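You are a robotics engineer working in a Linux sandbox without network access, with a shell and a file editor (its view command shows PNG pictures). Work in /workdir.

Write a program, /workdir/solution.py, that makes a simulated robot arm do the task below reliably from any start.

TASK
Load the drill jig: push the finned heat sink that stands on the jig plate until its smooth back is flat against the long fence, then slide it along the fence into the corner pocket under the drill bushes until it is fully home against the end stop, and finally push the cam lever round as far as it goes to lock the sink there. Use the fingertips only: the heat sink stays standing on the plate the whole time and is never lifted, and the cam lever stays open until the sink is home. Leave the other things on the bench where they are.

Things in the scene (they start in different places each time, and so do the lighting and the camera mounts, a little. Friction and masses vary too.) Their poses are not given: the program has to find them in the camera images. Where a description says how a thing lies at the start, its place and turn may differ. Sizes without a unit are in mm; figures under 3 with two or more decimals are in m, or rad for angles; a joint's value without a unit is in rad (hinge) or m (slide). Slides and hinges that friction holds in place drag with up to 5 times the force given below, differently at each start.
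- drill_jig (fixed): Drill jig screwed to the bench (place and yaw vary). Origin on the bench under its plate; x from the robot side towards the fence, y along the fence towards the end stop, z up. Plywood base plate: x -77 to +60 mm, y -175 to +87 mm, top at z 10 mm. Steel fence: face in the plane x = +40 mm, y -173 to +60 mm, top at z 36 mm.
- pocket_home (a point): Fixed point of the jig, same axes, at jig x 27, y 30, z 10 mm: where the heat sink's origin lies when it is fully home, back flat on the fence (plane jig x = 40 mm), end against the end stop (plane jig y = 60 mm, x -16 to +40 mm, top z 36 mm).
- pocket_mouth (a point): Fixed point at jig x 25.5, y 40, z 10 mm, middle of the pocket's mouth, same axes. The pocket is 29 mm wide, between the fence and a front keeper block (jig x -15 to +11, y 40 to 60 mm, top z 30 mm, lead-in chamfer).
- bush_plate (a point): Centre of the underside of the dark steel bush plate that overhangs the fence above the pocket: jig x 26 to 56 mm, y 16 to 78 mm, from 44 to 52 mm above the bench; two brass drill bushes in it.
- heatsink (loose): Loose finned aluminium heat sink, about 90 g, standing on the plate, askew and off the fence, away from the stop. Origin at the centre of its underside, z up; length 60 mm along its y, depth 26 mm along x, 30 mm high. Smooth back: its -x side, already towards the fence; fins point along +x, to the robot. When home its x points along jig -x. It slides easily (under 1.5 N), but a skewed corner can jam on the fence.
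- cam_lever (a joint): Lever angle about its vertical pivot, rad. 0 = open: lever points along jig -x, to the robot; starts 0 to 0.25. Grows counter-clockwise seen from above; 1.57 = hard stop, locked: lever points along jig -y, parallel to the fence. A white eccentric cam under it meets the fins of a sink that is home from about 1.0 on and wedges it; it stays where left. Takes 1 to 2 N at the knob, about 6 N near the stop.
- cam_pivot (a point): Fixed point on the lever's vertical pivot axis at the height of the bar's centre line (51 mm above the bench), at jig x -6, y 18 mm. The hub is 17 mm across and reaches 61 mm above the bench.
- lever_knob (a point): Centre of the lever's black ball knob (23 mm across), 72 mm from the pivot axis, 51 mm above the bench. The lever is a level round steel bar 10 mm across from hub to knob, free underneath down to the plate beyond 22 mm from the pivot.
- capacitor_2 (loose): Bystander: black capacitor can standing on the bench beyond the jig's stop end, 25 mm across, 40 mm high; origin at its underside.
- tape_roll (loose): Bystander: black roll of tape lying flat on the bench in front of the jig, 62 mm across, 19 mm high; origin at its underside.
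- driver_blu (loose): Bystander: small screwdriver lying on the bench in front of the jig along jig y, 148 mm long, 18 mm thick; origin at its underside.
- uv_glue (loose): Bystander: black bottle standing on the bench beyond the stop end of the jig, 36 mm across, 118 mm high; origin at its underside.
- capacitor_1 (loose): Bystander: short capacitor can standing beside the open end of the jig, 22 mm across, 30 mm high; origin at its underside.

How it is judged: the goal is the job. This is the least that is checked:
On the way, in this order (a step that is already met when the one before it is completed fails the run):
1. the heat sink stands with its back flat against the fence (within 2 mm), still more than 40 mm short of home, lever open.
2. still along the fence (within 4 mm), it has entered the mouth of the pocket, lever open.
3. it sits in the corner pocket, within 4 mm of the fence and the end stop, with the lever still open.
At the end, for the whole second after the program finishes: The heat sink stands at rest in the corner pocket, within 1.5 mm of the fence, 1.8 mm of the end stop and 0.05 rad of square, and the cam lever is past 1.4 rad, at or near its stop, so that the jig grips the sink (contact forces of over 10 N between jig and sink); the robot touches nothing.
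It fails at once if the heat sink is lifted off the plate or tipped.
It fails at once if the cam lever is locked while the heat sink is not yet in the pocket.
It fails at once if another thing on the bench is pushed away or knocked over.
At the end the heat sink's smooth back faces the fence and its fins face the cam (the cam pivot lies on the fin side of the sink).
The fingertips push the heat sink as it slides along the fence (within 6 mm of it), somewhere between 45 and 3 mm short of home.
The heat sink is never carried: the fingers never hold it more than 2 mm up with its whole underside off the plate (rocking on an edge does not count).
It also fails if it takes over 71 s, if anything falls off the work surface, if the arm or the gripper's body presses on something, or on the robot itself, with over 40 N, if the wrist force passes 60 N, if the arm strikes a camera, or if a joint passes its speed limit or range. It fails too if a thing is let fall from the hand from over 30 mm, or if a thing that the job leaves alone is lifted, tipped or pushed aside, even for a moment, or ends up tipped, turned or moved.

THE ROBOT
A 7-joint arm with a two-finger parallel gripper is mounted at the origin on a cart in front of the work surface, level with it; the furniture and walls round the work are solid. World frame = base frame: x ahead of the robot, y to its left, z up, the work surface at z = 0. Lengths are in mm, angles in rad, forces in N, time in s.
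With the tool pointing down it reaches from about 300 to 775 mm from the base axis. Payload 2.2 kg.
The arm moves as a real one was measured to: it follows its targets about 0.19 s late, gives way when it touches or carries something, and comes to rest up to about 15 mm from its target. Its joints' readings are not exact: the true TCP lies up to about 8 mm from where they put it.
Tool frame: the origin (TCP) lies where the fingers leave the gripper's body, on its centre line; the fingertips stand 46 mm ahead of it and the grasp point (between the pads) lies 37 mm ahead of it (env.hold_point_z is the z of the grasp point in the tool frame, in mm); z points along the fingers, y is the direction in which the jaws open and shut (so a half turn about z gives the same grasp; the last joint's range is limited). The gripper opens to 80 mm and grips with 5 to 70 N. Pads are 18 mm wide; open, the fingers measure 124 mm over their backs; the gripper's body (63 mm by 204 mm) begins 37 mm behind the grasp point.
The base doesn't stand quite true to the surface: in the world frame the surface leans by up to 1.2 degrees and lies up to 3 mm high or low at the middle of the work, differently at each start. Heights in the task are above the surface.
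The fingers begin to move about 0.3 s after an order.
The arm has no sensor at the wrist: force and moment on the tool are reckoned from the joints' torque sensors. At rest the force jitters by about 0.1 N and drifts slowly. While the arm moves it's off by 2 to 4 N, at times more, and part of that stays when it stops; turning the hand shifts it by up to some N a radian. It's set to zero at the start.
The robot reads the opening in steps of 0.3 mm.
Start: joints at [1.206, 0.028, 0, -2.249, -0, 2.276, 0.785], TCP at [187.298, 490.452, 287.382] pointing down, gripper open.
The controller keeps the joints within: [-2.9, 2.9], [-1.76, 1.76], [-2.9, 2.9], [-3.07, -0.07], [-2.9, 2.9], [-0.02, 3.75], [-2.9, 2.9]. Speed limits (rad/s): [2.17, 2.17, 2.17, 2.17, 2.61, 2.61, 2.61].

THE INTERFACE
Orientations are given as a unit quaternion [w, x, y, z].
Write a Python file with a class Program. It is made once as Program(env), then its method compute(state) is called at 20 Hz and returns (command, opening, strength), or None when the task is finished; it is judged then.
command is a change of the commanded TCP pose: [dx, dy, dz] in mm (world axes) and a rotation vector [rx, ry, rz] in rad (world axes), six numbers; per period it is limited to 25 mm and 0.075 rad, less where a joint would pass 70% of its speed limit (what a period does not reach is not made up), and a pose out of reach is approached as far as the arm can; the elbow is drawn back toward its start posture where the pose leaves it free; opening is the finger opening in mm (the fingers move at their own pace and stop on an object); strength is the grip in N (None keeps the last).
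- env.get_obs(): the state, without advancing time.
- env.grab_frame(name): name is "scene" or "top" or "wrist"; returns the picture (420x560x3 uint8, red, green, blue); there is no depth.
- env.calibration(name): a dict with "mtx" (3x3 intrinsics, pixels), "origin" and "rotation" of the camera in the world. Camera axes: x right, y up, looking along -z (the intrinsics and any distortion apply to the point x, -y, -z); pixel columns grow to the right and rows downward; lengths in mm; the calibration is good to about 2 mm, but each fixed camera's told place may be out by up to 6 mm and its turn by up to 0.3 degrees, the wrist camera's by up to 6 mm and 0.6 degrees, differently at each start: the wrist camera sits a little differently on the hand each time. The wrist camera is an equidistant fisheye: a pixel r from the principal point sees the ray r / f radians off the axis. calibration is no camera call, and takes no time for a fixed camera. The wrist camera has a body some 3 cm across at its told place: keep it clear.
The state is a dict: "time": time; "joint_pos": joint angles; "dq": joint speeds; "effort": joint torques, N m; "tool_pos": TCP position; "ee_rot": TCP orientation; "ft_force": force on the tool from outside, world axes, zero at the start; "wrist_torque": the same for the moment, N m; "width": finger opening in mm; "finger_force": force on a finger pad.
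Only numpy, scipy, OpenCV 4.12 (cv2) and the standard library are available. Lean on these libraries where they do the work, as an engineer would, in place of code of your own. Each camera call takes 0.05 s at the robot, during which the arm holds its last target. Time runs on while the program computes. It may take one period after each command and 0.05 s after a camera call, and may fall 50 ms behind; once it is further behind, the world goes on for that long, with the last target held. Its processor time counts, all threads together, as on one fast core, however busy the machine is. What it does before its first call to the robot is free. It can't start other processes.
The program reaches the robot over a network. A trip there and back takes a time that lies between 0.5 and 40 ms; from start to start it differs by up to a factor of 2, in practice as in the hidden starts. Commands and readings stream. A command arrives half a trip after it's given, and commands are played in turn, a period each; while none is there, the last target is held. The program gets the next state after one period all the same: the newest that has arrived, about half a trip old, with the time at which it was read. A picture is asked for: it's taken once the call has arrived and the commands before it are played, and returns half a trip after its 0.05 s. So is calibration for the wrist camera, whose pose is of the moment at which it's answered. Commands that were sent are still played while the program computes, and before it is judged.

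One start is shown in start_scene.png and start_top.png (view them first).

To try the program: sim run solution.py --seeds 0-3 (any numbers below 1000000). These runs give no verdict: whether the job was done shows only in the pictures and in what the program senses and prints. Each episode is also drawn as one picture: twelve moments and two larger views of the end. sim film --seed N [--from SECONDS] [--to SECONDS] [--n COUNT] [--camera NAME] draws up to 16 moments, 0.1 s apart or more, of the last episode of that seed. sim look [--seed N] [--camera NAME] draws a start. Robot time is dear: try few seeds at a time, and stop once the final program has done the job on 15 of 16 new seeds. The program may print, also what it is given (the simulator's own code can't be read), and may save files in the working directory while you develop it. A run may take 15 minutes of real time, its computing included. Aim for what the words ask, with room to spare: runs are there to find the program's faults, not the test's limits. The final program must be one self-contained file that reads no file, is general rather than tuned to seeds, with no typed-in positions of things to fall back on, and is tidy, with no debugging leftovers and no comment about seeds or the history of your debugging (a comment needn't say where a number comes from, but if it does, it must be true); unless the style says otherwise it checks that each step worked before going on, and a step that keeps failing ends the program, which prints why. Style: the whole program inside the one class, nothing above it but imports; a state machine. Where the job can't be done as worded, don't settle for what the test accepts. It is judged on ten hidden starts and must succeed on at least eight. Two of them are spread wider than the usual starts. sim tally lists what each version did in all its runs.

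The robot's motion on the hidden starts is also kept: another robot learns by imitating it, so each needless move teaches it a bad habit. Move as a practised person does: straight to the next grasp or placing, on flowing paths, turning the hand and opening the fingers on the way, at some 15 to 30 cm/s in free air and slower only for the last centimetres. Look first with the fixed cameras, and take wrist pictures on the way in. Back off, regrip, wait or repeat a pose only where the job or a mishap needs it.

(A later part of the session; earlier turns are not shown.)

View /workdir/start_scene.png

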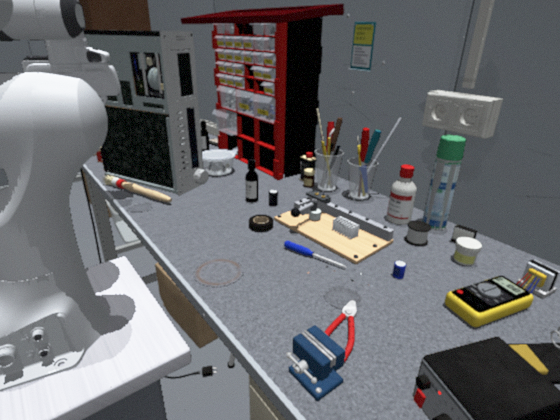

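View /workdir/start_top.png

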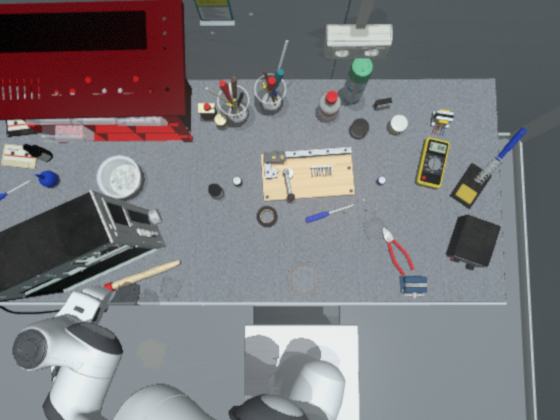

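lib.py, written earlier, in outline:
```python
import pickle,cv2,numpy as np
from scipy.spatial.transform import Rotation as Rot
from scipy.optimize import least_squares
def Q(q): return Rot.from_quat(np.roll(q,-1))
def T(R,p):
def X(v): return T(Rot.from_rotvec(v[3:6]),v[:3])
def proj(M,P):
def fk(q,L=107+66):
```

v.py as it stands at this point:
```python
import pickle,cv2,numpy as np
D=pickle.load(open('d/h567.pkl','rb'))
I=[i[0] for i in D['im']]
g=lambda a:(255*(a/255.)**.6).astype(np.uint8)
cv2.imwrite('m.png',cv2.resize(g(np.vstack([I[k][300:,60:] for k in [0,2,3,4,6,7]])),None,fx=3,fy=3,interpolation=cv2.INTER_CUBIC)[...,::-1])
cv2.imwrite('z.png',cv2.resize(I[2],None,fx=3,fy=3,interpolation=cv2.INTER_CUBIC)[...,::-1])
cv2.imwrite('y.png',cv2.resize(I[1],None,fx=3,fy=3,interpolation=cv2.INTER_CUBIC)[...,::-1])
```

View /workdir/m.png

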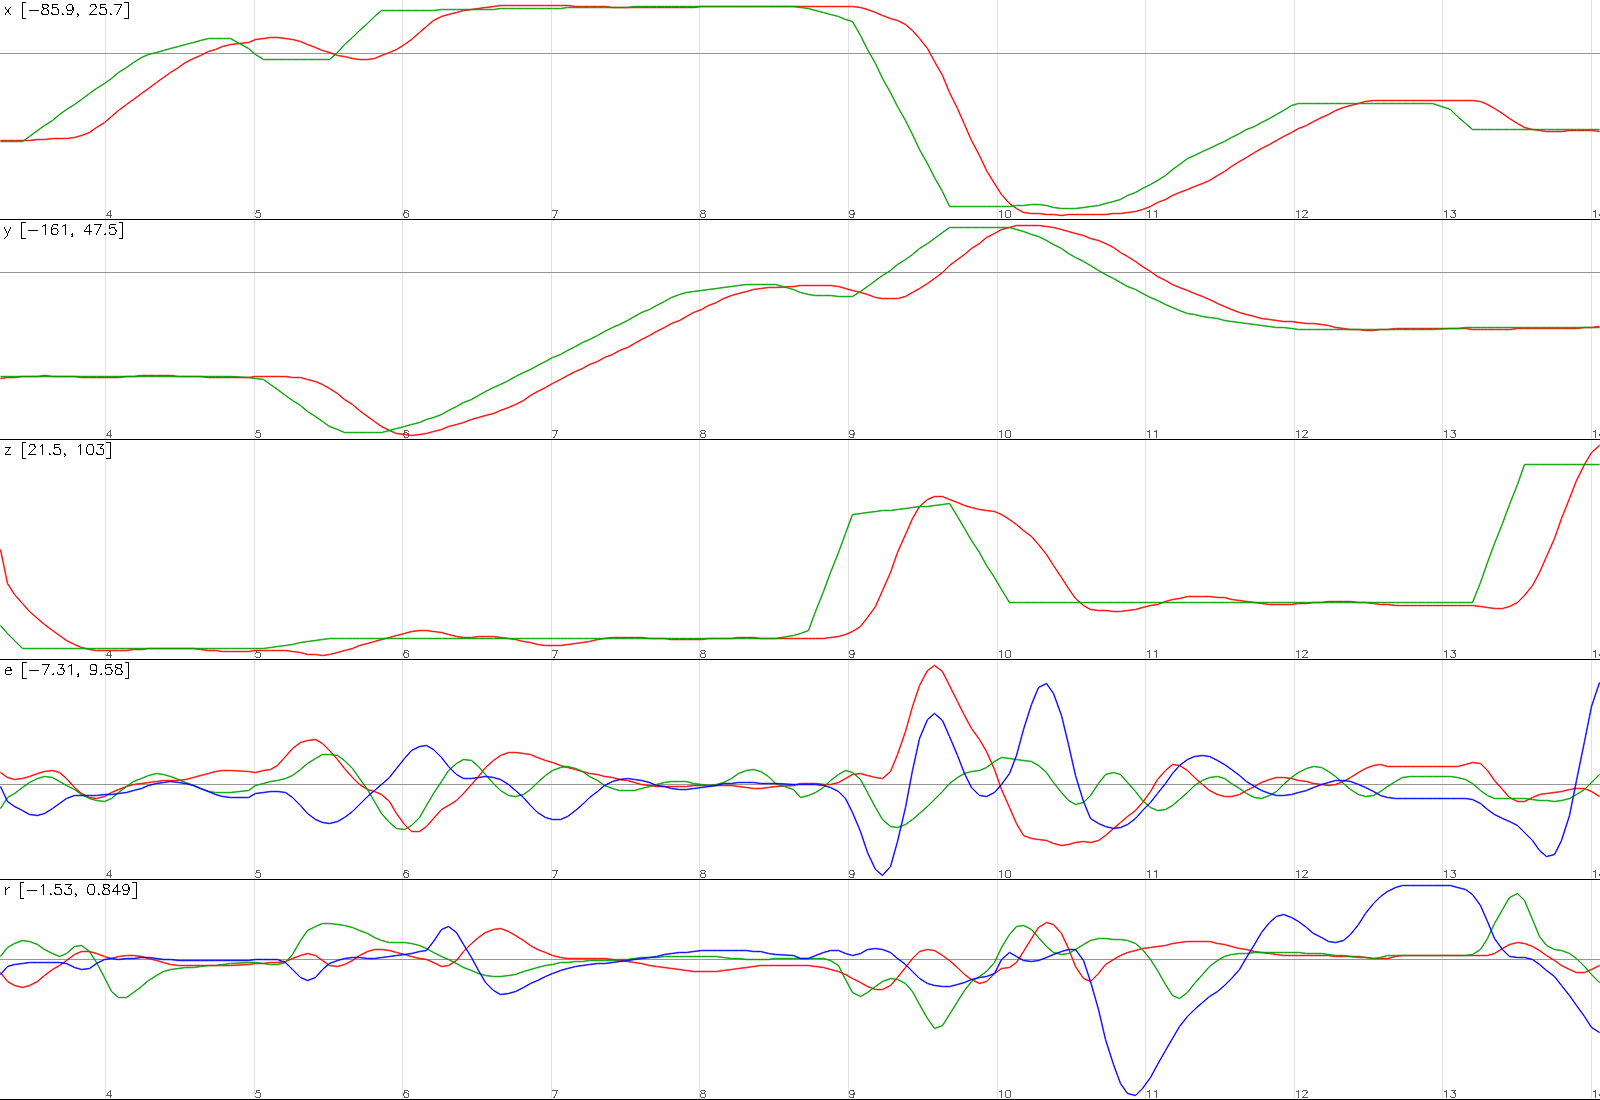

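```bash
cd /workdir; sed -i 's/LAGS = np.array(.*/LAGS = np.array([0.12, 0.17, 0.2, 0.23, 0.28])/; s/GAIN_P, GAIN_I = .*/GAIN_P, GAIN_I = 0.6, 2.5/' solution.py
cat > tail.py <<'E'

import pickle, os
Base=Program
class Program(Base):
    def __init__(s,env):
        s.L=[]; s.I=[]; super().__init__(env)
    def new_view(s,pic,mtx,fisheye):
        v=Base.new_view(pic,mtx,fisheye); s.I.append([pic,v,s.obs['time'],s.state]); return v
    def look(s,reach=14):
        ok=super().look(reach)
        if ok:
            r,seen,sp=s.sightings[-1]
            print('%.2f look %s seen'%(s.obs['time'],s.state),seen[:3,3].round(1),'sp %.1f'%sp,'jig',s.jig[:3,3].round(1),(Rotation.from_matrix(s.jig[:3,:3]).as_rotvec()*57.3).round(1),'tw',(s.twist.as_rotvec()*57.3).round(1))
        else: print('LOOK FAILED',s.state)
        return ok
    def enter(s,n):
        if s.jig is not None: print('%.2f -> %s'%(s.obs['time'],n),s.hand().round(2),'sink',np.round(s.sink,2),'lever',s.lever and round(s.lever,2),'F',s.obs['ft_force'].round(1))
        super().enter(n)
    #EXTRA
    def compute(s,st):
        r=super().compute(st)
        if s.goal is not None:
            ts,ps=map(np.array,zip(*s.references)); ex=np.array([np.interp(st['time']-s.LAGS,ts,c).mean() for c in ps.T]); R=s.jig[:3,:3]
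            e=s.difference(s.tip_vector(st),ex)
            s.L.append(dict(st=st,state=s.state,hand=s.hand(),goal=np.array(s.goal),e=np.r_[e[:3]@R,e[3:]@R],F=st['ft_force']@R,trim=s.trim[:3]@R,cmd=s.commanded))
        if r is None:
            pickle.dump(dict(L=s.L,I=[(p,v.get('pose'),t,n) for p,v,t,n in s.I],S=s.sightings,jig=s.jig,top=s.top_jig,mount=s.mount),open('d/r%d_%d.pkl'%tuple(s.top_jig[:2,3]),'wb')); print('saved r%d_%d'%tuple(s.top_jig[:2,3]))
        return r
E
cat > extra.txt <<'E'
    def push_to_fence(s):
        g=s.goal.copy(); yield from s.hold(.6); s.look(); f0=s.obs['ft_force'][2]
        while s.obs['ft_force'][2]-f0<6 and s.goal[2]>-3:
            s.goal=s.goal-[0,0,.4,0,0]; yield s.to_world(s.goal)
        s.look(); print('TOUCH',s.hand())
        yield from s.move(g,40); yield from s.hold(.8)
        return (yield from super().push_to_fence())
E
cat > pl.py <<'E'
from lib import *
import sys
D=pickle.load(open('d/%s.pkl'%sys.argv[1],'rb')); L=[l for l in D['L'] if l['hand'][2]<110]; t=np.array([l['st']['time'] for l in L]); g=lambda k:np.array([l[k] for l in L])
h,go=g('hand'),g('goal')
plot(t,[(k,np.c_[h[:,i],go[:,i]]) for i,k in enumerate('xyz')]+[('e',g('e')[:,:3]),('r',g('e')[:,3:]*57),('F',g('F')),('trim',g('trim'))],h=190)
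I=[i[0] for i in D['I'][1:]]; I+=[I[0]*0]*(-len(I)%3)
cv2.imwrite('z.png',np.vstack([np.hstack(I[i:i+3]) for i in range(0,len(I),3)])[...,::-1])
E
(cat solution.py; sed '/#EXTRA/r extra.txt' tail.py) > dev.py; sim run dev.py --seeds 2
```

```text
seed 2: ran (26.06 s, 0.39 s of it while the program computed)
  peaks (forces smoothed over 0.04 s; joint_speed as a share of its limit): {'wrist_N': 58.7, 'joint_speed': 0.36}
  printed:
    0.33 -> approach [-3.3772e+02  4.1231e+02  2.3798e+02  1.0900e+00 -1.0000e-02] sink [-2.040e+01 -1.276e+02 -5.000e-02] lever None F [ 0.1 -0.  -0.1]
    2.77 look approach seen [-63.  -83.3 138.3] sp 2.8 jig [570.9 111.    3.1] [-0.  -0.7  7. ] tw [ 0.  -0.4  1.1]
    3.43 look approach seen [ -52.2 -132.8   63.4] sp 1.8 jig [569.2 113.8   1.6] [ 0.  -0.7  7. ] tw [ 0.1 -0.4  1.3]
    3.70 -> push_to_fence [ -50.9  -129.07   43.11   -0.     -0.  ] sink [ -21.  -127.6   -0. ] lever 0.1 F [-1.3 -1.6  0.8]
    4.30 look push_to_fence seen [ -50.5 -128.8   20.4] sp 0.6 jig [568.7 115.2   3.8] [ 0.1 -0.8  7. ] tw [ 0.2 -0.4  1.3]
    6.96 look push_to_fence seen [ -53.5 -128.     8. ] sp 0.5 jig [568.5 115.5   3.8] [ 0.2 -0.7  7. ] tw [ 0.2 -0.5  1.4]
    TOUCH [-5.35773256e+01 -1.27805368e+02  8.01589679e+00  1.18170431e-03
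     -6.93972269e-04]
    10.12 look push_to_fence seen [   4.9 -126.9   23.4] sp 0.5 jig [569.  114.9   3.8] [ 0.1 -0.8  6.9] tw [ 0.2 -0.4  1.5]
    10.12 -> go_round [ 4.8300e+00 -1.2705e+02  2.3470e+01 -0.0000e+00 -1.0000e-02] sink [  27.  -127.6    0. ] lever 0.1 F [-5.6 -2.2  0.6]
    11.14 -> slide_home [ 8.0000e-01 -1.8074e+02  2.7740e+01  0.0000e+00  1.1000e-01] sink [  27.  -127.6    0. ] lever 0.1 F [-2.3 -1.  -0.9]
    LOOK FAILED slide_home
    Trying again after slide_home: the sink stopped -3.0 mm short of home.
    15.89 -> start_over [ 24.59 -10.98  28.94   0.     0.2 ] sink [27.   33.02  0.  ] lever 0.1 F [-1.5 -1.3 -0.2]
    16.50 -> approach [ 2.258e+01 -1.656e+01  3.756e+01 -1.000e-02  1.300e-01] sink [27.   33.02  0.  ] lever 0.1 F [-0.4 -1.1 -2.4]
    16.85 look approach seen [20.6 -9.  91.3] sp 2.0 jig [569.1 115.2   5.1] [ 0.4 -0.9  7. ] tw [ 0.3 -0.3  1.4]
    17.57 look approach seen [ 1.1 23.2 66.6] sp 2.1 jig [569.9 114.8   4.2] [ 0.2 -0.8  6.8] tw [ 0.2 -0.4  1.6]
    17.83 -> push_to_fence [ 7.830e+00  1.744e+01  4.221e+01 -1.000e-02 -0.000e+00] sink [41.6  19.62  0.05] lever 1.34 F [-1.2 -2.   0.6]
    18.43 look push_to_fence seen [ 9.1 16.4 37. ] sp 0.5 jig [570.1 115.6   5.1] [ 0.4 -0.9  6.7] tw [ 0.3 -0.4  1.7]
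    18.94 look push_to_fence seen [ 9.3 16.4 36.8] sp 0.5 jig [570.1 115.7   5.1] [ 0.4 -0.9  6.7] tw [ 0.3 -0.4  1.7]
    TOUCH [ 9.36173294e+00  1.64730131e+01  3.68136422e+01 -2.29359018e-03
     -2.69743959e-04]
    21.96 look push_to_fence seen [ 9.4 16.6 35.8] sp 0.5 jig [569.9 115.8   4.9] [ 0.4 -0.9  6.8] tw [ 0.3 -0.4  1.6]
    Trying again after push_to_fence: the sink stopped -4.0 mm short of the fence.
    21.96 -> start_over [8.970e+00 1.690e+01 3.547e+01 0.000e+00 1.000e-02] sink [41.6  19.62  0.05] lever 1.34 F [-16.4 -16.   52.7]
    22.67 -> approach [9.600e+00 1.774e+01 3.506e+01 0.000e+00 1.000e-02] sink [41.6  19.62  0.05] lever 1.34 F [ -8.  -11.   34.4]
    22.77 look approach seen [ 9.6 17.5 35.4] sp 0.6 jig [569.9 115.8   5. ] [ 0.4 -0.9  6.8] tw [ 0.3 -0.4  1.6]
    Trying again after approach: the wrist camera does not show the jig and the sink.
    23.18 -> approach [ 6.130e+00  1.882e+01  3.704e+01 -0.000e+00 -1.000e-02] sink [4.240e+01 3.022e+01 3.000e-02] lever 1.34 F [-0.9 -8.7  7.6]
    23.23 look approach seen [ 5.4 19.4 36.9] sp 0.5 jig [570.  115.9   5.1] [ 0.4 -0.9  6.8] tw [ 0.3 -0.4  1.7]
    Trying again after approach: the wrist camera does not show the jig and the sink.
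    23.67 -> approach [ 5.820e+00  1.985e+01  3.739e+01 -0.000e+00 -2.000e-02] sink [ 4.260e+01  3.282e+01 -2.000e-02] lever 1.34 F [ -1.  -14.2   2.3]
    23.72 look approach seen [ 5.5 19.5 37. ] sp 0.5 jig [570.  116.    5.1] [ 0.4 -0.9  6.7] tw [ 0.4 -0.4  1.7]
    Stopped in approach: the wrist camera does not show the jig and the sink.
    24.13 -> withdraw [ 5.920e+00  2.015e+01  3.743e+01 -0.000e+00 -2.000e-02] sink [ 4.200e+01  2.922e+01 -2.000e-02] lever 1.34 F [ -2.2 -19.6   1.2]
    24.68 -> done [ 6.170e+00  2.048e+01  3.763e+01 -0.000e+00 -2.000e-02] sink [ 4.200e+01  2.922e+01 -2.000e-02] lever 1.34 F [ -4.  -24.   -1.1]
    saved r569_118
seed 2 drawn, picture: /workdir/pics/film_4_2.png
1 run
```

```bash
cd /workdir; python3 pl.py r569_118; sed -i '1a np.set_printoptions(suppress=True)' tail.py
```

View /workdir/m.png

View /workdir/z.png

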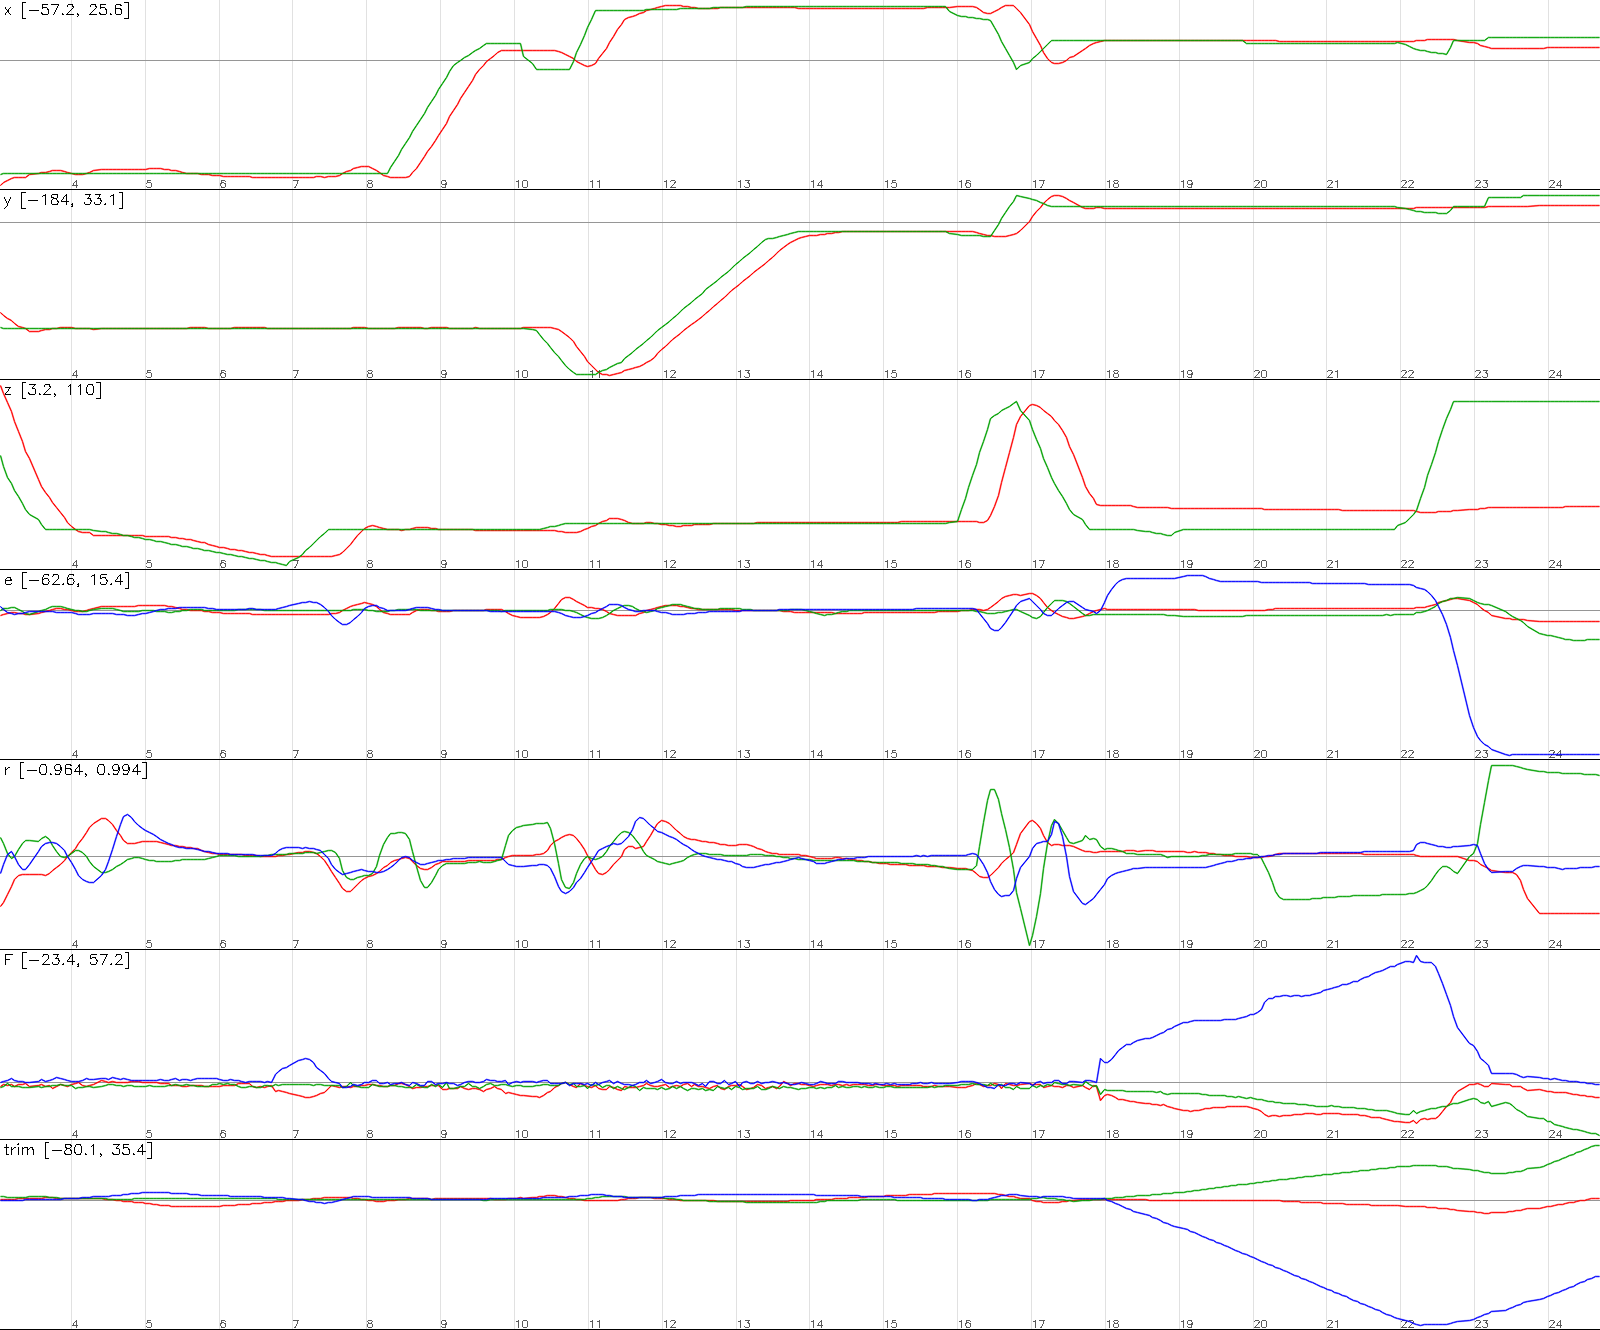

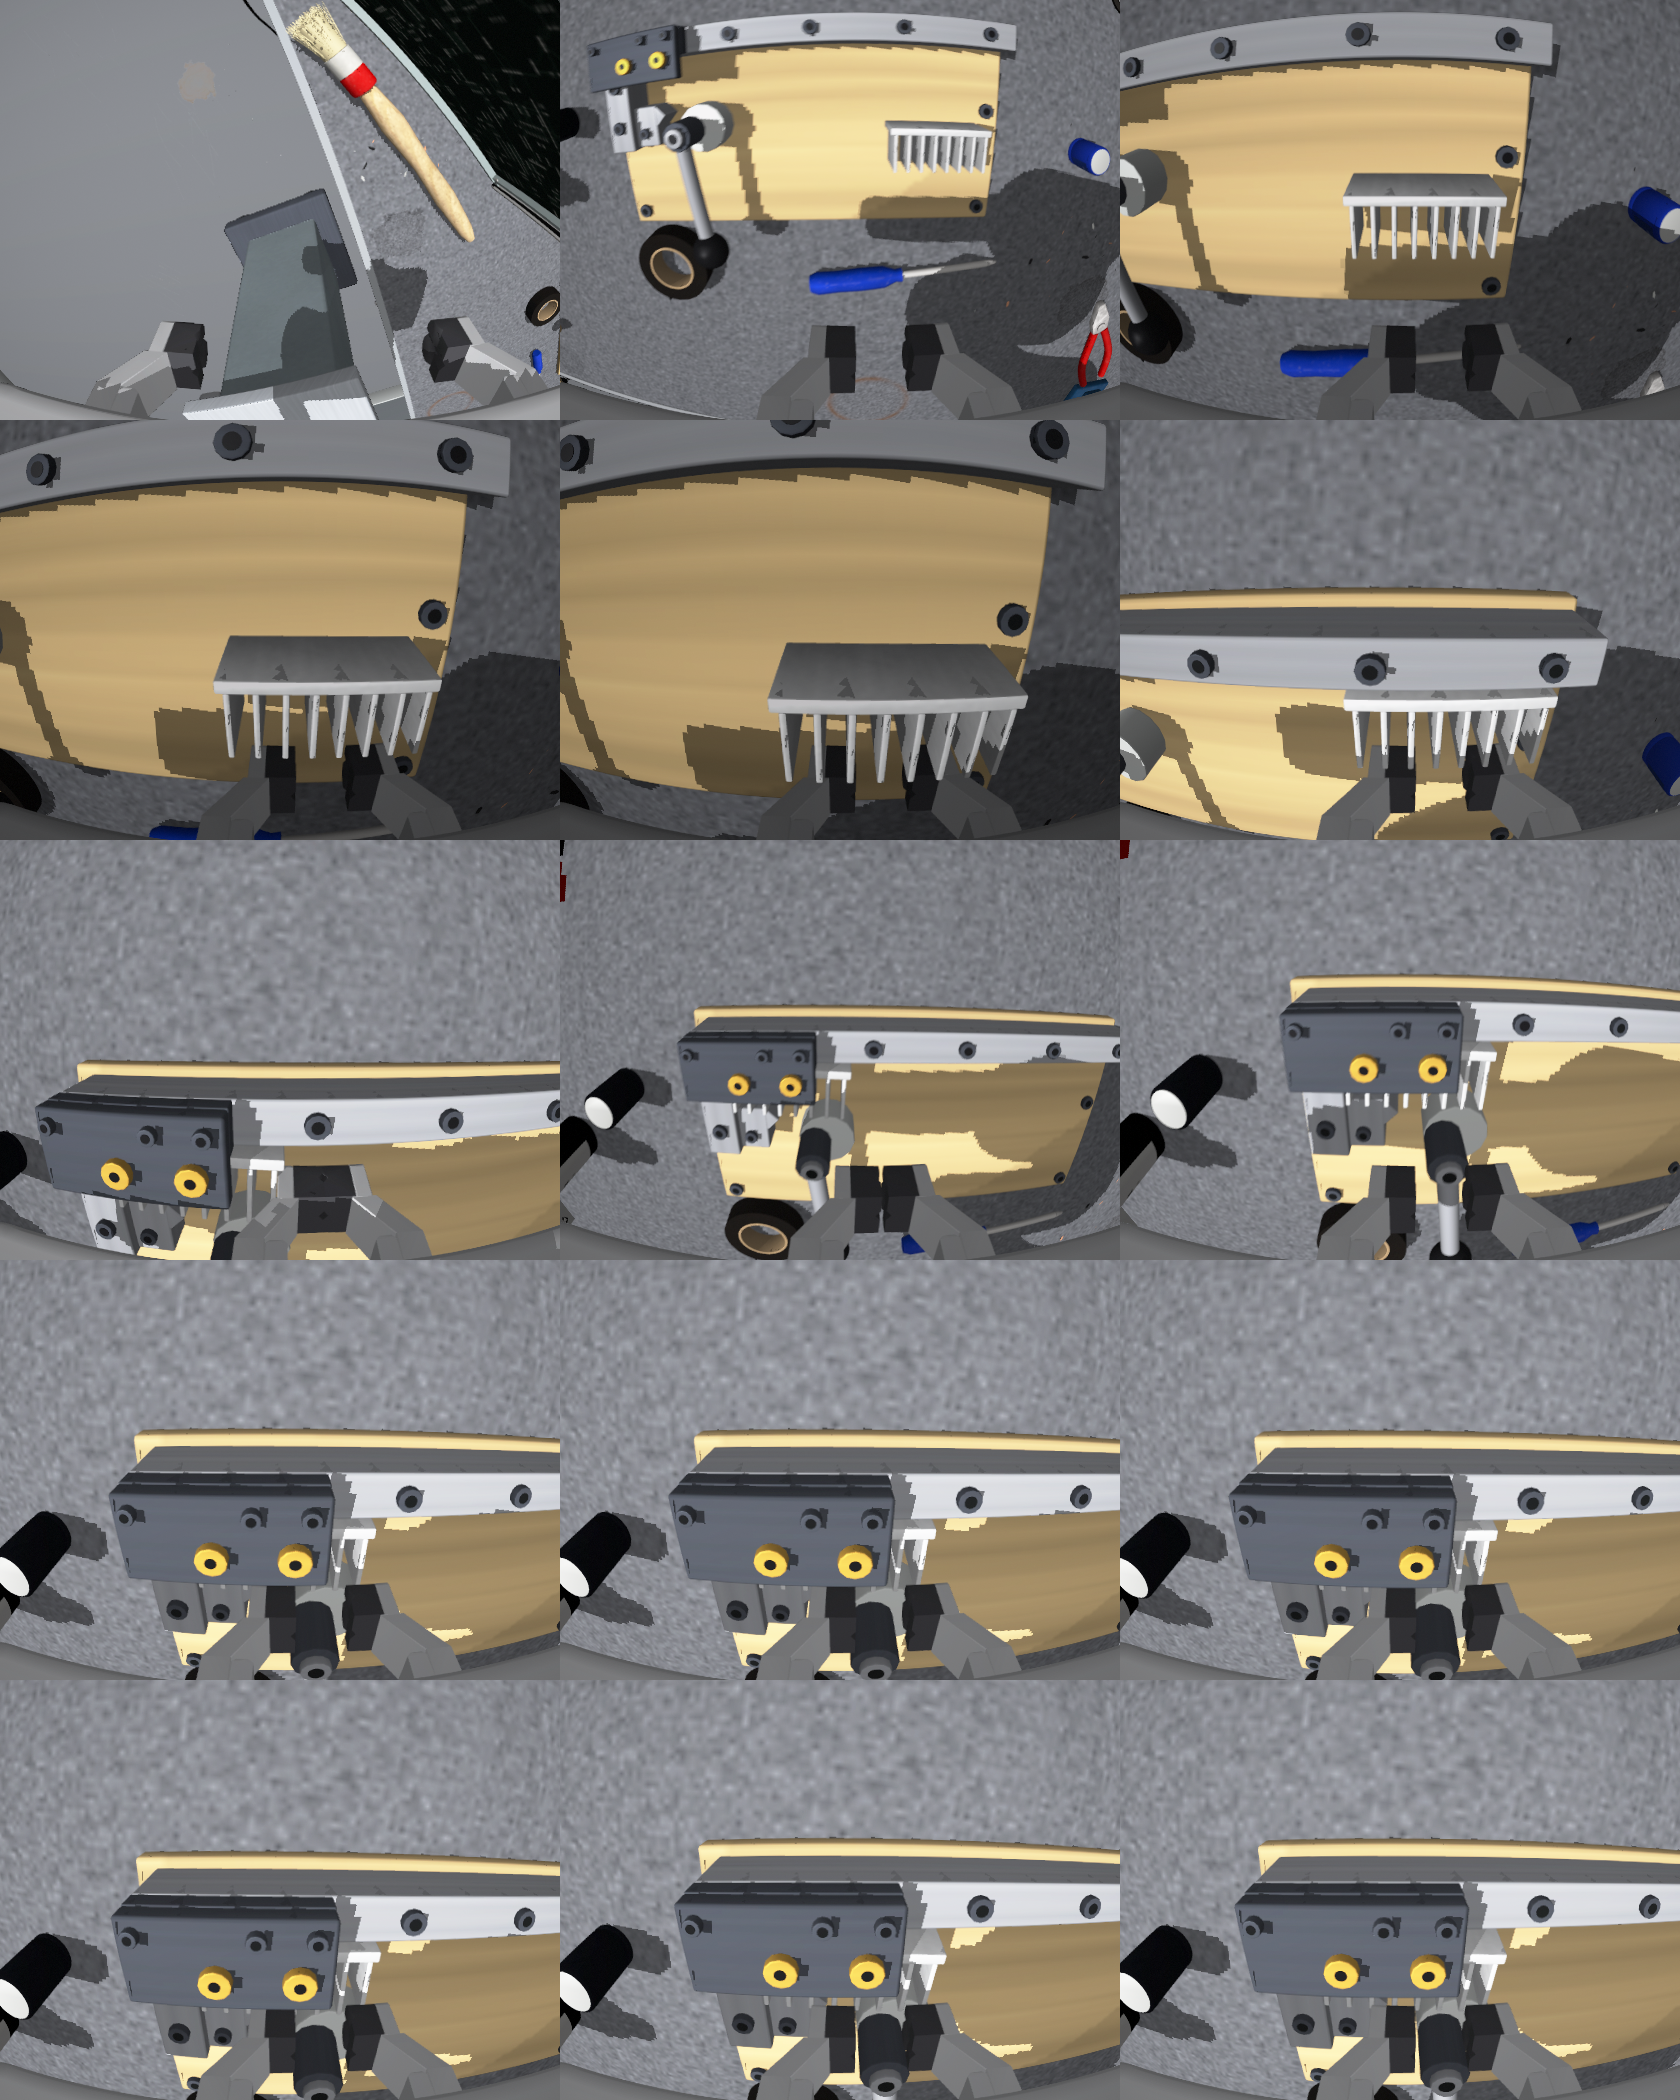

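```bash
cd /workdir; cat > v.py <<'E'
from lib import *
D=pickle.load(open('d/r569_118.pkl','rb'))
out=[]
for i,(u,v) in [(9,(330,220)),(10,(350,300)),(7,(280,340)),(6,(300,320))]:
    im,M,t,n=D['I'][i]; z=cv2.resize(im,None,fx=6,fy=6,interpolation=cv2.INTER_CUBIC)
    for y in [0,-4]+([-127.6+30] if i==6 else []):
        for p in proj(M,np.linspace([14,y,40],[40,y,40],14)): cv2.circle(z,tuple(np.int32(p*6+3)),2,(255,0,0),-1)
    out.append(z[v*6-400:v*6+400,u*6-400:u*6+400])
cv2.imwrite('m.png',np.vstack([np.hstack(out[:2]),np.hstack(out[2:])])[...,::-1])
for r,s,sp in D['S']: print((inv(D['jig'])@r)[:3,3]-s[:3,3],sp)
for l in D['L']:
    if 9<l['st']['time']<14.6: print('%.2f'%l['st']['time'],l['hand'],l['goal'][:3],l['F'],l['st']['width'])
E
python3 v.py
```

View /workdir/m.png

```text
[ 0.97 -4.31 -1.21] 2.8182581275885306
[-0.68 -1.27 -2.81] 1.7773095354417545
[-0.79 -0.59 -0.32] 0.6043852168131555
[-1.01 -0.3  -0.63] 0.5047149790192351
[-0.91 -0.99 -0.58] 0.512145107339031
[-0.52  0.17  2.61] 2.0047982084238836
[ 1.21 -1.85 -2.06] 2.0735453688661485
[ 0.1  -0.18  0.06] 0.5050591762012311
[ 0.04 -0.14 -0.02] 0.5079891970851403
[-0.56  0.19 -0.58] 0.5050839126175967
[-0.2   0.07  0.01] 0.6055366796510275
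[ 0.22 -0.1   0.25] 0.5119104262142994
[0.33 0.39 0.33] 0.5082856857489049
9.03 [ -31.59 -127.39   24.06   -0.      0.  ] [ -10.33 -127.6    24.  ] [-3.19 -2.23 -0.14] 18.072
9.07 [ -28.78 -127.41   23.93   -0.      0.  ] [  -7.56 -127.6    24.  ] [-2.94 -0.04  0.28] 18.072
9.12 [ -25.89 -127.44   23.91   -0.      0.  ] [  -4.78 -127.6    24.  ] [-2.4  -2.49 -0.45] 18.072
9.18 [ -22.97 -127.48   23.93   -0.      0.  ] [  -2.  -127.6   24. ] [-2.73 -2.5  -0.32] 18.072
9.22 [ -20.08 -127.49   23.96   -0.      0.  ] [  -0.89 -127.6    24.  ] [-2.67 -2.34 -1.12] 18.072
9.28 [ -17.23 -127.47   23.96   -0.      0.  ] [   0.22 -127.6    24.  ] [-1.73 -1.82 -0.71] 18.072
9.32 [ -14.45 -127.47   23.95   -0.      0.  ] [   1.33 -127.6    24.  ] [-2.7  -1.64  0.16] 18.072
9.38 [ -11.71 -127.45   23.93   -0.      0.  ] [   2.44 -127.6    24.  ] [-2.86 -0.36  0.74] 18.072
9.43 [  -9.05 -127.45   23.9    -0.      0.  ] [   3.56 -127.6    24.  ] [-2.75 -1.83  0.37] 18.072
9.47 [  -6.51 -127.44   23.88   -0.      0.  ] [   4.67 -127.6    24.  ] [-2.69 -1.8   0.31] 18.072
9.53 [  -4.18 -127.46   23.84   -0.      0.  ] [   5.78 -127.6    24.  ] [-3.23 -2.79 -0.1 ] 18.072
9.57 [  -2.09 -127.51   23.84   -0.      0.  ] [   6.89 -127.6    24.  ] [-3.73 -1.77  0.74] 18.072
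9.62 [  -0.31 -127.58   23.81   -0.      0.  ] [   8.  -127.6   24. ] [-2.91 -0.75  1.52] 18.072
9.68 [   1.19 -127.66   23.75   -0.      0.  ] [   8.  -127.6   24. ] [-2.51 -0.57  1.11] 18.072
9.72 [   2.5  -127.73   23.69   -0.      0.  ] [   8.  -127.6   24. ] [-1.9  -1.28  0.8 ] 18.072
9.78 [   3.64 -127.76   23.63   -0.      0.  ] [   8.  -127.6   24. ] [-2.65 -1.05  0.44] 18.072
9.82 [   4.68 -127.82   23.59   -0.      0.  ] [   8.  -127.6   24. ] [-3.09 -0.71  0.58] 18.072
9.88 [   4.77 -127.78   23.47   -0.     -0.  ] [   8.  -127.6   24. ] [-4.72 -0.79  1.04] 18.072
9.93 [   4.76 -127.77   23.58   -0.     -0.  ] [   8.  -127.6   24. ] [-4.53 -1.44 -0.72] 18.072
9.97 [   4.79 -127.76   23.55   -0.     -0.  ] [   8.  -127.6   24. ] [-4.63 -1.73  0.2 ] 18.072
10.03 [   4.8  -127.78   23.56   -0.     -0.01] [   8.  -127.6   24. ] [-5.29 -1.13  0.46] 18.072
10.07 [   4.83 -127.78   23.59   -0.     -0.01] [   8.  -127.6   24. ] [-5.54 -1.38  0.1 ] 18.072
10.12 [   4.83 -127.05   23.47   -0.     -0.01] [   1.83 -128.6    24.  ] [-5.86 -1.49  0.68] 18.072
10.24 [   4.85 -127.05   23.46   -0.     -0.01] [  -1.17 -129.6    24.  ] [-6.32 -1.51  0.63] 18.072
10.29 [   4.85 -127.04   23.47   -0.     -0.01] [  -4.17 -130.6    24.  ] [-6.37 -1.45  0.25] 18.072
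10.34 [   4.84 -127.07   23.46   -0.     -0.01] [  -4.17 -135.82   24.44] [-6.42 -1.3   0.68] 18.072
10.39 [   4.78 -127.08   23.42   -0.     -0.01] [  -4.17 -141.04   24.89] [-5.62 -1.    1.13] 18.072
10.44 [   4.71 -127.12   23.4    -0.     -0.01] [  -4.17 -146.27   25.33] [-4.22 -0.94  0.97] 18.072
10.49 [   4.66 -127.24   23.43   -0.     -0.01] [  -4.17 -151.49   25.78] [-4.01 -1.18 -0.44] 18.072
10.54 [   4.61 -127.85   23.36   -0.     -0.  ] [  -4.17 -156.71   26.22] [-2.21 -1.36 -0.39] 16.315
10.59 [   4.39 -129.4    23.15   -0.01    0.  ] [  -4.17 -161.93   26.67] [-1.26 -1.08 -0.41] 12.549999999999999
10.64 [   3.85 -131.76   22.81   -0.01    0.01] [  -4.17 -167.16   27.11] [-0.46 -0.15 -0.47] 8.032
10.69 [   3.02 -135.04   22.47   -0.01    0.02] [  -4.17 -172.38   27.56] [0.28 0.21 0.09] 3.263
10.74 [   2.03 -139.25   22.29   -0.01    0.02] [  -4.17 -177.6    28.  ] [-0.93 -0.96 -1.09] 1.255
10.79 [   0.92 -144.24   22.3    -0.01    0.03] [  -0.17 -180.6    28.  ] [-1.67 -0.42 -0.14] 0.502
10.84 [  -0.2  -149.83   22.59   -0.01    0.04] [   3.83 -183.6    28.  ] [-2.01 -1.66 -0.52] 0.502
10.89 [  -1.27 -155.77   23.14   -0.      0.05] [   7.67 -183.6    28.  ] [-0.51 -1.71 -0.57] 0.502
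10.94 [  -2.07 -161.7    23.94   -0.      0.06] [  11.5 -183.6   28. ] [-1.25 -1.41 -0.93] 0.502
10.99 [  -2.49 -167.44   24.87   -0.      0.07] [  15.33 -183.6    28.  ] [-1.62 -2.4  -0.38] 0.502
11.04 [  -2.21 -172.71   25.77   -0.      0.09] [  19.17 -183.6    28.  ] [-2.07 -0.83 -1.06] 0.502
11.09 [  -1.12 -177.22   26.63    0.      0.1 ] [  23.  -183.6   28. ] [-1.45 -1.07  0.19] 0.502
11.14 [   0.8  -180.74   27.74    0.      0.11] [  23.   -181.46   28.  ] [-2.41 -0.74 -0.89] 0.502
11.19 [   3.15 -183.07   28.88    0.      0.13] [  23.   -179.31   28.  ] [-2.99 -2.13  0.07] 0.502
11.24 [   5.66 -184.15   29.79    0.      0.14] [  23.   -177.17   28.  ] [-3.09 -1.17  0.41] 0.502
11.29 [   8.45 -184.19   30.42    0.      0.15] [  23.   -175.03   28.  ] [-1.84 -1.35  0.84] 0.502
11.34 [  11.37 -183.46   30.7     0.      0.17] [  23.   -172.89   28.  ] [-2.3  -2.6  -0.27] 0.502
11.39 [  14.26 -182.22   30.61    0.      0.18] [  23.   -170.74   28.  ] [-3.07 -1.77  0.34] 0.502
11.44 [  16.85 -180.71   30.14    0.      0.18] [  23.  -168.6   28. ] [-3.37 -2.45 -0.29] 0.502
11.49 [  18.88 -179.09   29.39    0.      0.19] [  23.05 -164.82   28.  ] [-1.58 -2.83 -0.63] 0.502
11.54 [  20.07 -177.66   28.57    0.      0.19] [  23.1  -161.03   28.  ] [-2.14 -2.24 -0.58] 0.502
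11.59 [  20.55 -176.45   27.89    0.      0.2 ] [  23.15 -157.25   28.  ] [-1.99 -1.13 -1.28] 0.502
11.64 [  20.99 -175.24   27.65    0.01    0.2 ] [  23.21 -153.46   28.  ] [-2.01 -1.69 -0.96] 0.502
11.69 [  21.52 -173.83   27.77    0.01    0.2 ] [  23.26 -149.68   28.  ] [-1.54 -3.31  0.03] 0.502
11.74 [  22.19 -172.     27.94    0.01    0.2 ] [  23.31 -145.89   28.  ] [-1.13 -2.17  0.15] 0.502
11.79 [  22.89 -169.51   28.06    0.01    0.2 ] [  23.36 -142.11   28.  ] [-0.38 -2.77  1.15] 0.502
11.84 [  23.52 -166.35   28.03    0.01    0.2 ] [  23.41 -138.32   28.  ] [-1.1  -2.53 -0.4 ] 0.502
11.89 [  24.14 -162.58   27.92    0.      0.2 ] [  23.46 -134.54   28.  ] [-1.75 -2.64  0.15] 0.502
11.94 [  24.65 -158.37   27.69    0.      0.2 ] [  23.51 -130.75   28.  ] [-1.67 -3.19  0.46] 0.502
11.99 [  25.02 -153.99   27.34    0.      0.2 ] [  23.56 -126.97   28.  ] [-1.13 -2.29  1.31] 0.502
12.04 [  25.31 -149.65   26.97    0.      0.2 ] [  23.62 -123.18   28.  ] [-0.59 -2.92  0.05] 0.502
12.09 [  25.43 -145.4    26.6     0.      0.2 ] [  23.67 -119.4    28.  ] [-2.11 -2.43 -0.38] 0.502
12.14 [  25.44 -141.33   26.34    0.      0.2 ] [  23.72 -115.62   28.  ] [-1.81 -1.48 -0.4 ] 0.502
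12.19 [  25.36 -137.49   26.21    0.      0.2 ] [  23.77 -111.83   28.  ] [-1.35 -2.41  0.63] 0.502
12.24 [  25.2  -133.84   26.21    0.      0.2 ] [  23.82 -108.05   28.  ] [-1.64 -1.88 -0.39] 0.502
12.29 [  25.02 -130.36   26.36    0.      0.2 ] [  23.87 -104.26   28.  ] [-0.71 -2.55 -0.12] 0.502
12.34 [  24.79 -126.96   26.54    0.      0.2 ] [  23.92 -100.48   28.  ] [-0.5  -3.36  0.05] 0.502
12.39 [  24.54 -123.6    26.7     0.      0.2 ] [ 23.97 -96.69  28.  ] [-1.76 -2.74 -0.04] 0.502
12.44 [  24.35 -120.22   26.86    0.      0.2 ] [ 24.03 -92.91  28.  ] [-1.01 -2.58 -0.41] 0.502
12.49 [  24.22 -116.77   27.04   -0.      0.2 ] [ 24.08 -89.12  28.  ] [-1.65 -2.97 -1.28] 0.502
12.54 [  24.16 -113.25   27.2    -0.      0.2 ] [ 24.13 -85.34  28.  ] [-1.7  -2.52 -0.46] 0.502
12.59 [  24.13 -109.59   27.32   -0.      0.2 ] [ 24.18 -81.55  28.  ] [-2.34 -3.31 -1.55] 0.502
12.64 [  24.14 -105.83   27.42   -0.      0.2 ] [ 24.23 -77.77  28.  ] [-2.55 -3.15  0.49] 0.502
12.69 [  24.16 -101.97   27.47   -0.      0.2 ] [ 24.28 -73.98  28.  ] [-1.79 -3.43  0.73] 0.502
12.74 [ 24.2  -98.03  27.5   -0.     0.2 ] [ 24.33 -70.2   28.  ] [-1.29 -1.91 -0.36] 0.502
12.79 [ 24.26 -94.12  27.54  -0.     0.2 ] [ 24.38 -66.42  28.  ] [-2.46 -2.34 -0.48] 0.502
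12.84 [ 24.33 -90.21  27.58  -0.     0.2 ] [ 24.44 -62.63  28.  ] [-2.99 -2.64  1.01] 0.502
12.89 [ 24.39 -86.36  27.65  -0.     0.2 ] [ 24.49 -58.85  28.  ] [-1.54 -2.21 -0.96] 0.502
12.94 [ 24.41 -82.52  27.7   -0.     0.2 ] [ 24.54 -55.06  28.  ] [-1.33 -2.82 -0.54] 0.502
12.99 [ 24.42 -78.8   27.74  -0.     0.2 ] [ 24.59 -51.28  28.  ] [-1.39 -1.76  0.41] 0.502
13.04 [ 24.43 -75.14  27.78  -0.     0.2 ] [ 24.64 -47.49  28.  ] [-0.6  -2.05 -1.65] 0.502
13.09 [ 24.43 -71.5   27.83  -0.     0.2 ] [ 24.69 -43.71  28.  ] [-1.61 -3.05  0.12] 0.502
13.14 [ 24.45 -67.89  27.88  -0.     0.2 ] [ 24.74 -39.92  28.  ] [-2.88 -2.71  0.46] 0.502
13.19 [ 24.47 -64.26  27.93  -0.     0.2 ] [ 24.79 -36.14  28.  ] [-2.7  -2.8  -0.38] 0.502
13.24 [ 24.49 -60.63  27.97  -0.     0.2 ] [ 24.85 -32.35  28.  ] [-1.92 -2.77 -0.16] 0.502
13.29 [ 24.53 -56.95  28.02  -0.     0.2 ] [ 24.9  -28.57  28.  ] [-0.89 -1.81  0.39] 0.502
13.34 [ 24.56 -53.19  28.05  -0.     0.2 ] [ 24.95 -24.78  28.  ] [-1.23 -2.85 -0.39] 0.502
13.39 [ 24.63 -49.4   28.13  -0.     0.2 ] [ 25. -21.  28.] [-2.39 -3.25  0.2 ] 0.502
13.44 [ 24.67 -45.59  28.17  -0.     0.2 ] [ 25.   -19.89  28.  ] [-2.25 -2.69  0.3 ] 0.502
13.49 [ 24.67 -41.76  28.2   -0.     0.2 ] [ 25.   -18.78  28.  ] [-1.72 -1.67  0.69] 0.502
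13.54 [ 24.65 -37.92  28.23  -0.     0.2 ] [ 25.   -17.67  28.  ] [-2.75 -2.04  0.22] 0.502
13.59 [ 24.62 -34.13  28.28  -0.     0.2 ] [ 25.   -16.56  28.  ] [-1.51 -2.75 -0.24] 0.502
13.64 [ 24.53 -30.46  28.28  -0.     0.2 ] [ 25.   -15.44  28.  ] [ 0.43 -1.65  0.31] 0.502
13.69 [ 24.45 -27.    28.31  -0.     0.2 ] [ 25.   -14.33  28.  ] [-0.26 -2.19 -0.38] 0.502
13.74 [ 24.39 -23.95  28.36  -0.     0.2 ] [ 25.   -13.22  28.  ] [-1.13 -2.33 -0.93] 0.502
13.79 [ 24.29 -21.35  28.37  -0.     0.2 ] [ 25.   -12.11  28.  ] [-0.5  -2.48 -0.6 ] 0.502
13.84 [ 24.22 -19.38  28.4   -0.     0.2 ] [ 25. -11.  28.] [-0.28 -3.19 -0.28] 0.502
13.89 [ 24.17 -17.97  28.42  -0.     0.2 ] [ 25. -11.  28.] [-0.9  -2.57  0.29] 0.502
13.94 [ 24.13 -16.99  28.42  -0.     0.2 ] [ 25. -11.  28.] [-0.87 -2.62 -0.54] 0.502
13.99 [ 24.09 -16.32  28.43  -0.     0.2 ] [ 25. -11.  28.] [-1.27 -1.98 -0.7 ] 0.502
14.04 [ 24.09 -15.8   28.45  -0.     0.2 ] [ 25. -11.  28.] [-1.47 -2.12 -0.72] 0.502
14.09 [ 24.07 -15.3   28.45  -0.     0.2 ] [ 25. -11.  28.] [-1.1  -2.53 -0.29] 0.502
14.14 [ 24.04 -14.74  28.45  -0.     0.2 ] [ 25. -11.  28.] [-0.81 -2.24  0.33] 0.502
14.19 [ 24.   -14.1   28.44  -0.     0.2 ] [ 25. -11.  28.] [-0.79 -2.58  0.17] 0.502
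14.24 [ 23.98 -13.44  28.45  -0.     0.2 ] [ 25. -11.  28.] [-0.78 -2.12 -0.39] 0.502
14.29 [ 23.94 -12.78  28.45  -0.     0.2 ] [ 25. -11.  28.] [-1.39 -2.   -0.53] 0.502
14.34 [ 23.9  -12.19  28.45  -0.     0.2 ] [ 25. -11.  28.] [-0.97 -1.44 -0.35] 0.502
14.39 [ 23.87 -11.72  28.44  -0.     0.2 ] [ 25. -11.  28.] [-0.97 -1.95  0.66] 0.502
14.44 [ 23.86 -11.38  28.44  -0.     0.2 ] [ 25. -11.  28.] [-1.11 -1.83  0.38] 0.502
14.49 [ 23.86 -11.21  28.44  -0.     0.2 ] [ 25. -11.  28.] [-0.76 -2.07  0.21] 0.502
14.54 [ 23.88 -11.19  28.46  -0.     0.2 ] [ 25. -11.  28.] [-1.17 -2.06  0.  ] 0.502
14.59 [ 23.88 -11.18  28.46  -0.     0.2 ] [ 25. -11.  28.] [-0.87 -1.88  0.11] 0.502
```

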